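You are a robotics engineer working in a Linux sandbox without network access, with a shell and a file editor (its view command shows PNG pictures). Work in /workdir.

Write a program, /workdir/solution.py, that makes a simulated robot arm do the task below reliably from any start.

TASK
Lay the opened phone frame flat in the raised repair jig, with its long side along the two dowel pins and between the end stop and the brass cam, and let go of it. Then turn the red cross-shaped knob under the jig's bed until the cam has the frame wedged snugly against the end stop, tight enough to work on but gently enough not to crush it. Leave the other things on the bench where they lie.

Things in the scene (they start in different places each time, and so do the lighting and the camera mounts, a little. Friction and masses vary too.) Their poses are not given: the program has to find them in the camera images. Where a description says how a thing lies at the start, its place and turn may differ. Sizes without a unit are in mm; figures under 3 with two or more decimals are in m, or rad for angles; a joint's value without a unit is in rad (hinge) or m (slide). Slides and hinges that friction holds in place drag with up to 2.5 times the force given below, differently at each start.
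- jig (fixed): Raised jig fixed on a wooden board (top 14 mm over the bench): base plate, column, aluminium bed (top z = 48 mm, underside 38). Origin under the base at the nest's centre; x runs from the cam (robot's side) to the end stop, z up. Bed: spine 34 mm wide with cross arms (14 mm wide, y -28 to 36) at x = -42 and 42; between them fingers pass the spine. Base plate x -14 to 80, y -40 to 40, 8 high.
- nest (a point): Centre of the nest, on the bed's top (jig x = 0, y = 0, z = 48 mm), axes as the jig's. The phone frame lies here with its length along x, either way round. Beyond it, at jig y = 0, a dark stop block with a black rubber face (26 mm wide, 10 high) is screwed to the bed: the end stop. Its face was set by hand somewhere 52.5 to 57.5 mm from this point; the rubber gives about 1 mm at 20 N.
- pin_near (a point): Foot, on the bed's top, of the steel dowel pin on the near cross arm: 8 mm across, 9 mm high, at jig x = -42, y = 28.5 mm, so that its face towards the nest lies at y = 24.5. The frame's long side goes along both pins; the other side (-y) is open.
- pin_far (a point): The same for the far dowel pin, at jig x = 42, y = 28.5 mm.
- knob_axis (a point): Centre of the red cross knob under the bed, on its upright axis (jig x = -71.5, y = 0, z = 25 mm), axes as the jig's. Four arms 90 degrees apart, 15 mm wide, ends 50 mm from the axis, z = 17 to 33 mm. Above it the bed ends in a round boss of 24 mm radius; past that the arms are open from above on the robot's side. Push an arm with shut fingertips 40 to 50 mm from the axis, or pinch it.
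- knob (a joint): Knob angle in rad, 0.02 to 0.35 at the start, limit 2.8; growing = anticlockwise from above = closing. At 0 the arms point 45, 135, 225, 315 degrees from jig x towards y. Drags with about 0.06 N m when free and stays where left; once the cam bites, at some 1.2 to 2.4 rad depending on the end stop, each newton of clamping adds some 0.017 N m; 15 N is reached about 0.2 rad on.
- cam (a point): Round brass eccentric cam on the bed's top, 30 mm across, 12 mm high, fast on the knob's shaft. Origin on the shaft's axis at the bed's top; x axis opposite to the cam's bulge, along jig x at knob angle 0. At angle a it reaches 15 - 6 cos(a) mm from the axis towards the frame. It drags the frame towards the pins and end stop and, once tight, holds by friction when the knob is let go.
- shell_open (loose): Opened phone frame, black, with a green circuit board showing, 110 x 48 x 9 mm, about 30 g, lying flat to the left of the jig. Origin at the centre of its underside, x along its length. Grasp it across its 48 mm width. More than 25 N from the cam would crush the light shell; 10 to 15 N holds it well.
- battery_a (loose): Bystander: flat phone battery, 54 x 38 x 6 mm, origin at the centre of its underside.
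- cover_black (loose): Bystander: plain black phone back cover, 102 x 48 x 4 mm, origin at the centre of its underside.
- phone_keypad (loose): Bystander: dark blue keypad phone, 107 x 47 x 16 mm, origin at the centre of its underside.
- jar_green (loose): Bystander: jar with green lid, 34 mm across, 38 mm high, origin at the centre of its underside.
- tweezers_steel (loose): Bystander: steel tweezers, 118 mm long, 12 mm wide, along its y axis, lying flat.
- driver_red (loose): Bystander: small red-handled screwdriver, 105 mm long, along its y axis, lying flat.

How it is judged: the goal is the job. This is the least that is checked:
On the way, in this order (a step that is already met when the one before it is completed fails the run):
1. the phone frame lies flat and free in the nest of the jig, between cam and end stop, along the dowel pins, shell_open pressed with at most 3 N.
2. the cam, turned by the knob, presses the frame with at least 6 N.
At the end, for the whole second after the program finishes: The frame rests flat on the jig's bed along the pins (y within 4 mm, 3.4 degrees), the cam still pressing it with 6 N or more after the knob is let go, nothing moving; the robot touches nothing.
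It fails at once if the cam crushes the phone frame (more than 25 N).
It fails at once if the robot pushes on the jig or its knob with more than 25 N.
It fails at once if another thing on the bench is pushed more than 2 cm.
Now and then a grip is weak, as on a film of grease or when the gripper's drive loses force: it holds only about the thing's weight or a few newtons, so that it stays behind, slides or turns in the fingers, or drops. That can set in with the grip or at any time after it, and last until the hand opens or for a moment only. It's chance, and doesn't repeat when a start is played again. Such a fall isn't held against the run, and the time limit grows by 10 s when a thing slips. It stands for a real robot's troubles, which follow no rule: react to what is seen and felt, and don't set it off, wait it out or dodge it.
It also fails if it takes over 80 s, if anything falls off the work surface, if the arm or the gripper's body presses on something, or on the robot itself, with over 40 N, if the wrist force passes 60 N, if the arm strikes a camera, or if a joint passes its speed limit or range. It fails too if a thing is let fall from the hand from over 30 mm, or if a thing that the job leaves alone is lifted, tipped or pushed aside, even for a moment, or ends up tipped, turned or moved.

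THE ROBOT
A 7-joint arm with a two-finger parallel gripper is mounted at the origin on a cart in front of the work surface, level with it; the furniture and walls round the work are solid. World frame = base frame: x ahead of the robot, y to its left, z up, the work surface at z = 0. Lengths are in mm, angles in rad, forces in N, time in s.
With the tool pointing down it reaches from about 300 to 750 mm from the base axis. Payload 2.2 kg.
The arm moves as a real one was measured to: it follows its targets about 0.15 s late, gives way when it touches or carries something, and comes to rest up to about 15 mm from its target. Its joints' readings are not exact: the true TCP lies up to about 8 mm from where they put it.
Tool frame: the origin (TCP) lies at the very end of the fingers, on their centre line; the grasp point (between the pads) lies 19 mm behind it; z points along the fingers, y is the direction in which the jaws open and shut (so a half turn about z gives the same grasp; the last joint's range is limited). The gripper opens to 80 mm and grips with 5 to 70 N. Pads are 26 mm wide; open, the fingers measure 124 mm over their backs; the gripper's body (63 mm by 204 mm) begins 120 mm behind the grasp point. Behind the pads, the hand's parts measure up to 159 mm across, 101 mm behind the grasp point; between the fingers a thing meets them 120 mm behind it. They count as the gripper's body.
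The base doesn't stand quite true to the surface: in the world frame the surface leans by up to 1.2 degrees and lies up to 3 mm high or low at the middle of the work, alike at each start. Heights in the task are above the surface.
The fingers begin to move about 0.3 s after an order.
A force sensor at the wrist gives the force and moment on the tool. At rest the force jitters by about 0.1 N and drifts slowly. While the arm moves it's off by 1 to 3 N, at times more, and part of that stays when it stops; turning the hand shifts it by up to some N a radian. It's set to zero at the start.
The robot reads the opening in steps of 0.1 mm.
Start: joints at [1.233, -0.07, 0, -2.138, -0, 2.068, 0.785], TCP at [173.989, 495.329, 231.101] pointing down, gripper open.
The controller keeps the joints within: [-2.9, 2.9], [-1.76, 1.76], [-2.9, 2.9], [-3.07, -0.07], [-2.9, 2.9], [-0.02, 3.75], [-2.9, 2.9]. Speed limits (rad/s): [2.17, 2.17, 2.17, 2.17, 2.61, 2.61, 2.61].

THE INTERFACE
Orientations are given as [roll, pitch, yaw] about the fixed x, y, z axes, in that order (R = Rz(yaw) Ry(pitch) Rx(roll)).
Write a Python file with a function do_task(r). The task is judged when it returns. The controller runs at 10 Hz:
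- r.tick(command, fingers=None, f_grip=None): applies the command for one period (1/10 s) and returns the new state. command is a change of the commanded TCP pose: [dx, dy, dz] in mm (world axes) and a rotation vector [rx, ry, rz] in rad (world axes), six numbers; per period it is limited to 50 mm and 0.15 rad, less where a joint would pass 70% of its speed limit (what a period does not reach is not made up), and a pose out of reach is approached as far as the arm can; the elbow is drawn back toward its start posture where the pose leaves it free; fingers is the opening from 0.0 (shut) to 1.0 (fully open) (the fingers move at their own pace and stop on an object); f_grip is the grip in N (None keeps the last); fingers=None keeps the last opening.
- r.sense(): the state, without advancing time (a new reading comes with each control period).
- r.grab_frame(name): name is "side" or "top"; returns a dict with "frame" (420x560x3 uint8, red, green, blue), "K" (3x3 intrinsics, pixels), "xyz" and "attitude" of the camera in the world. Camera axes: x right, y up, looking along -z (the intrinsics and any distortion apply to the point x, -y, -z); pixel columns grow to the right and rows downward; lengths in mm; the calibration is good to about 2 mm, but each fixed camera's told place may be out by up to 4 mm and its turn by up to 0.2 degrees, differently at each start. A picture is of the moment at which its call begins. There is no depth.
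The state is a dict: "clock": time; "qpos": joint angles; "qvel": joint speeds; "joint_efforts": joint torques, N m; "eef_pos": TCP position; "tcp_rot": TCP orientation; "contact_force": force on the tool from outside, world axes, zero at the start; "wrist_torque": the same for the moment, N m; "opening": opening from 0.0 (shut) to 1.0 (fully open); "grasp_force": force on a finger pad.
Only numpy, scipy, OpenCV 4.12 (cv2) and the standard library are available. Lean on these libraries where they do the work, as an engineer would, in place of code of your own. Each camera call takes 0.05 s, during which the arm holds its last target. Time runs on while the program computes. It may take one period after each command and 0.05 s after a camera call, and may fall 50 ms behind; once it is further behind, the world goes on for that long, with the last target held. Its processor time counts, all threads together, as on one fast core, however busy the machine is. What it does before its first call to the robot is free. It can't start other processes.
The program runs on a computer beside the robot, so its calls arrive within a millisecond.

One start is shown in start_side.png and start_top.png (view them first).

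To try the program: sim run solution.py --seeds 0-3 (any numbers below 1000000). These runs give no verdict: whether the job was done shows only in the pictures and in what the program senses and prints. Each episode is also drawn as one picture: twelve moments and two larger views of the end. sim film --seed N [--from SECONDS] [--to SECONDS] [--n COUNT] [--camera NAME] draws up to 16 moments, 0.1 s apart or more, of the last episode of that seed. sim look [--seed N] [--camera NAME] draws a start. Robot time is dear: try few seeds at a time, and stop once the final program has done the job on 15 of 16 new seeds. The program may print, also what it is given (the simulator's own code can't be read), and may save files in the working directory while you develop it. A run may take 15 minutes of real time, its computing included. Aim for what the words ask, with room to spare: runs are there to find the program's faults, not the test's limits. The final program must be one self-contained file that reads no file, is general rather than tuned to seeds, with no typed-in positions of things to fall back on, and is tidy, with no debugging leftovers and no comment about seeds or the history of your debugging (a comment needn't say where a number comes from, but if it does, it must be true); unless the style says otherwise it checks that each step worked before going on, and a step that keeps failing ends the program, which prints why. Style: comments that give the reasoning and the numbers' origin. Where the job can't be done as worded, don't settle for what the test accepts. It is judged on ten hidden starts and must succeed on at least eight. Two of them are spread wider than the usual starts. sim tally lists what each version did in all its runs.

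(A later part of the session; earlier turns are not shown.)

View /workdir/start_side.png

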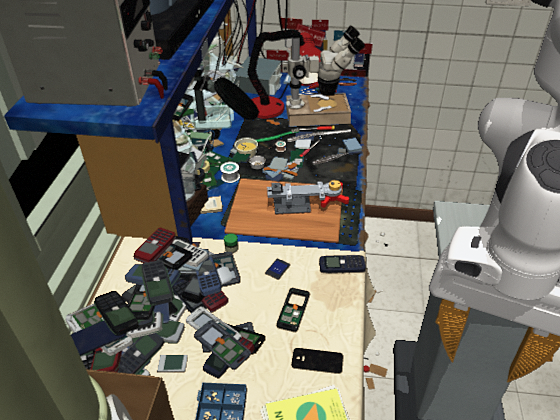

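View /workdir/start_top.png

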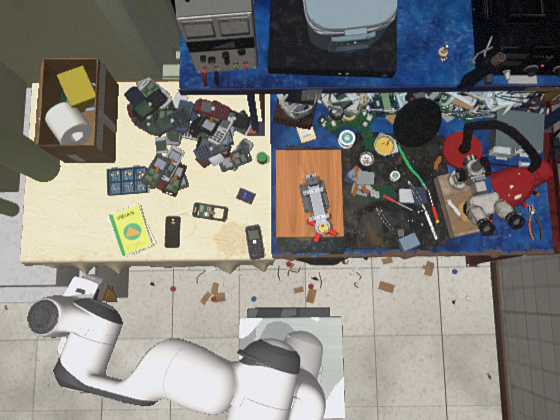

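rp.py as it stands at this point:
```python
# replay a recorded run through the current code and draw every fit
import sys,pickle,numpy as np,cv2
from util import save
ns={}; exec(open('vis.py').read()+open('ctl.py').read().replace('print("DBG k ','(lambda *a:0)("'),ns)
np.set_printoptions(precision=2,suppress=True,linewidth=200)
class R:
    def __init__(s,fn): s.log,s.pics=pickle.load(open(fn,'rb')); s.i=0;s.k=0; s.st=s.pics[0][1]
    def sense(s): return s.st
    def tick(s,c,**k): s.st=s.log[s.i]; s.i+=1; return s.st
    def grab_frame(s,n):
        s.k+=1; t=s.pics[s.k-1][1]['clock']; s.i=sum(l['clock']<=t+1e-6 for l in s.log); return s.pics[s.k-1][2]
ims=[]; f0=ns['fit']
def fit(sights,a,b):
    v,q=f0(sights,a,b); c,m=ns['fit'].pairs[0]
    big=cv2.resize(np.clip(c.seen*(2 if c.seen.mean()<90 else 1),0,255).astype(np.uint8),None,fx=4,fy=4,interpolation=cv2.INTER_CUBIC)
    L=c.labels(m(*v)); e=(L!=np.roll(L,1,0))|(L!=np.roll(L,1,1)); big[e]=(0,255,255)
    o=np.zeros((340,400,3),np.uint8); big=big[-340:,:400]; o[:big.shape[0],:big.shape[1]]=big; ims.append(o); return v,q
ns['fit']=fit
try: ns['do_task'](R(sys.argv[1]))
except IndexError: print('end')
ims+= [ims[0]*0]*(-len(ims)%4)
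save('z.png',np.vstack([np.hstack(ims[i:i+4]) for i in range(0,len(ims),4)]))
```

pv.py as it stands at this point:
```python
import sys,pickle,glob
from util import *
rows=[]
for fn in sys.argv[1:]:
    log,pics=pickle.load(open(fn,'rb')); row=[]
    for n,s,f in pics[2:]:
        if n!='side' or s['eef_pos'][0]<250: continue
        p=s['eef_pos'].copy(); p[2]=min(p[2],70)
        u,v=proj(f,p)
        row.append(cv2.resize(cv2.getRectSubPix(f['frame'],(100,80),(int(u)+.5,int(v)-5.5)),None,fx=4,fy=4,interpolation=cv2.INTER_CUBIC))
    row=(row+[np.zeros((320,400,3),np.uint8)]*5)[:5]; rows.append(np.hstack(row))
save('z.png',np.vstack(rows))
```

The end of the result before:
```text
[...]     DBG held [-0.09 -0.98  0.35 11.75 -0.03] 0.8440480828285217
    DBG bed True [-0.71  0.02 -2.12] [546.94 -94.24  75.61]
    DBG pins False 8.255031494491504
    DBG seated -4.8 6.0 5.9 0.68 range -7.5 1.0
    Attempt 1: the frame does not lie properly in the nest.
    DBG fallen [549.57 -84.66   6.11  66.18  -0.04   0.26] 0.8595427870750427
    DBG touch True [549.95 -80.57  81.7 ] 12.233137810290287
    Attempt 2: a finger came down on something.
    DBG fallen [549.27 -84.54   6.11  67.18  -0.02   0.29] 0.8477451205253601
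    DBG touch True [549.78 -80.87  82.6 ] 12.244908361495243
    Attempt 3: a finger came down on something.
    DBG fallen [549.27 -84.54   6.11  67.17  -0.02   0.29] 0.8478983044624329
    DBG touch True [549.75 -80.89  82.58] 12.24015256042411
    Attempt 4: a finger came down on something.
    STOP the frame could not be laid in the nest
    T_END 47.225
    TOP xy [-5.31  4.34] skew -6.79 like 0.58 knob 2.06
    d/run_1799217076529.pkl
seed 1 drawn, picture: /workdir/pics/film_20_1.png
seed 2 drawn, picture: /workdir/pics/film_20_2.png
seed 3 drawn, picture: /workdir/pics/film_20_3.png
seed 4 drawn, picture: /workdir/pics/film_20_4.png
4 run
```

```bash
cd /workdir; sed -i 's/^try: ns\[.do_task.\]/try: ns["do_task"]/' rp.py; python3 rp.py d/run_1799217076741.pkl >/dev/null; cp z.png z1.png; python3 rp.py d/run_1799217076529.pkl > /dev/null;  python3 pv.py d/run_1799217076741.pkl d/run_1799217076529.pkl d/run_1799217076691.pkl d/run_1799217076618.pkl
```

View /workdir/z1.png

View /workdir/z.png

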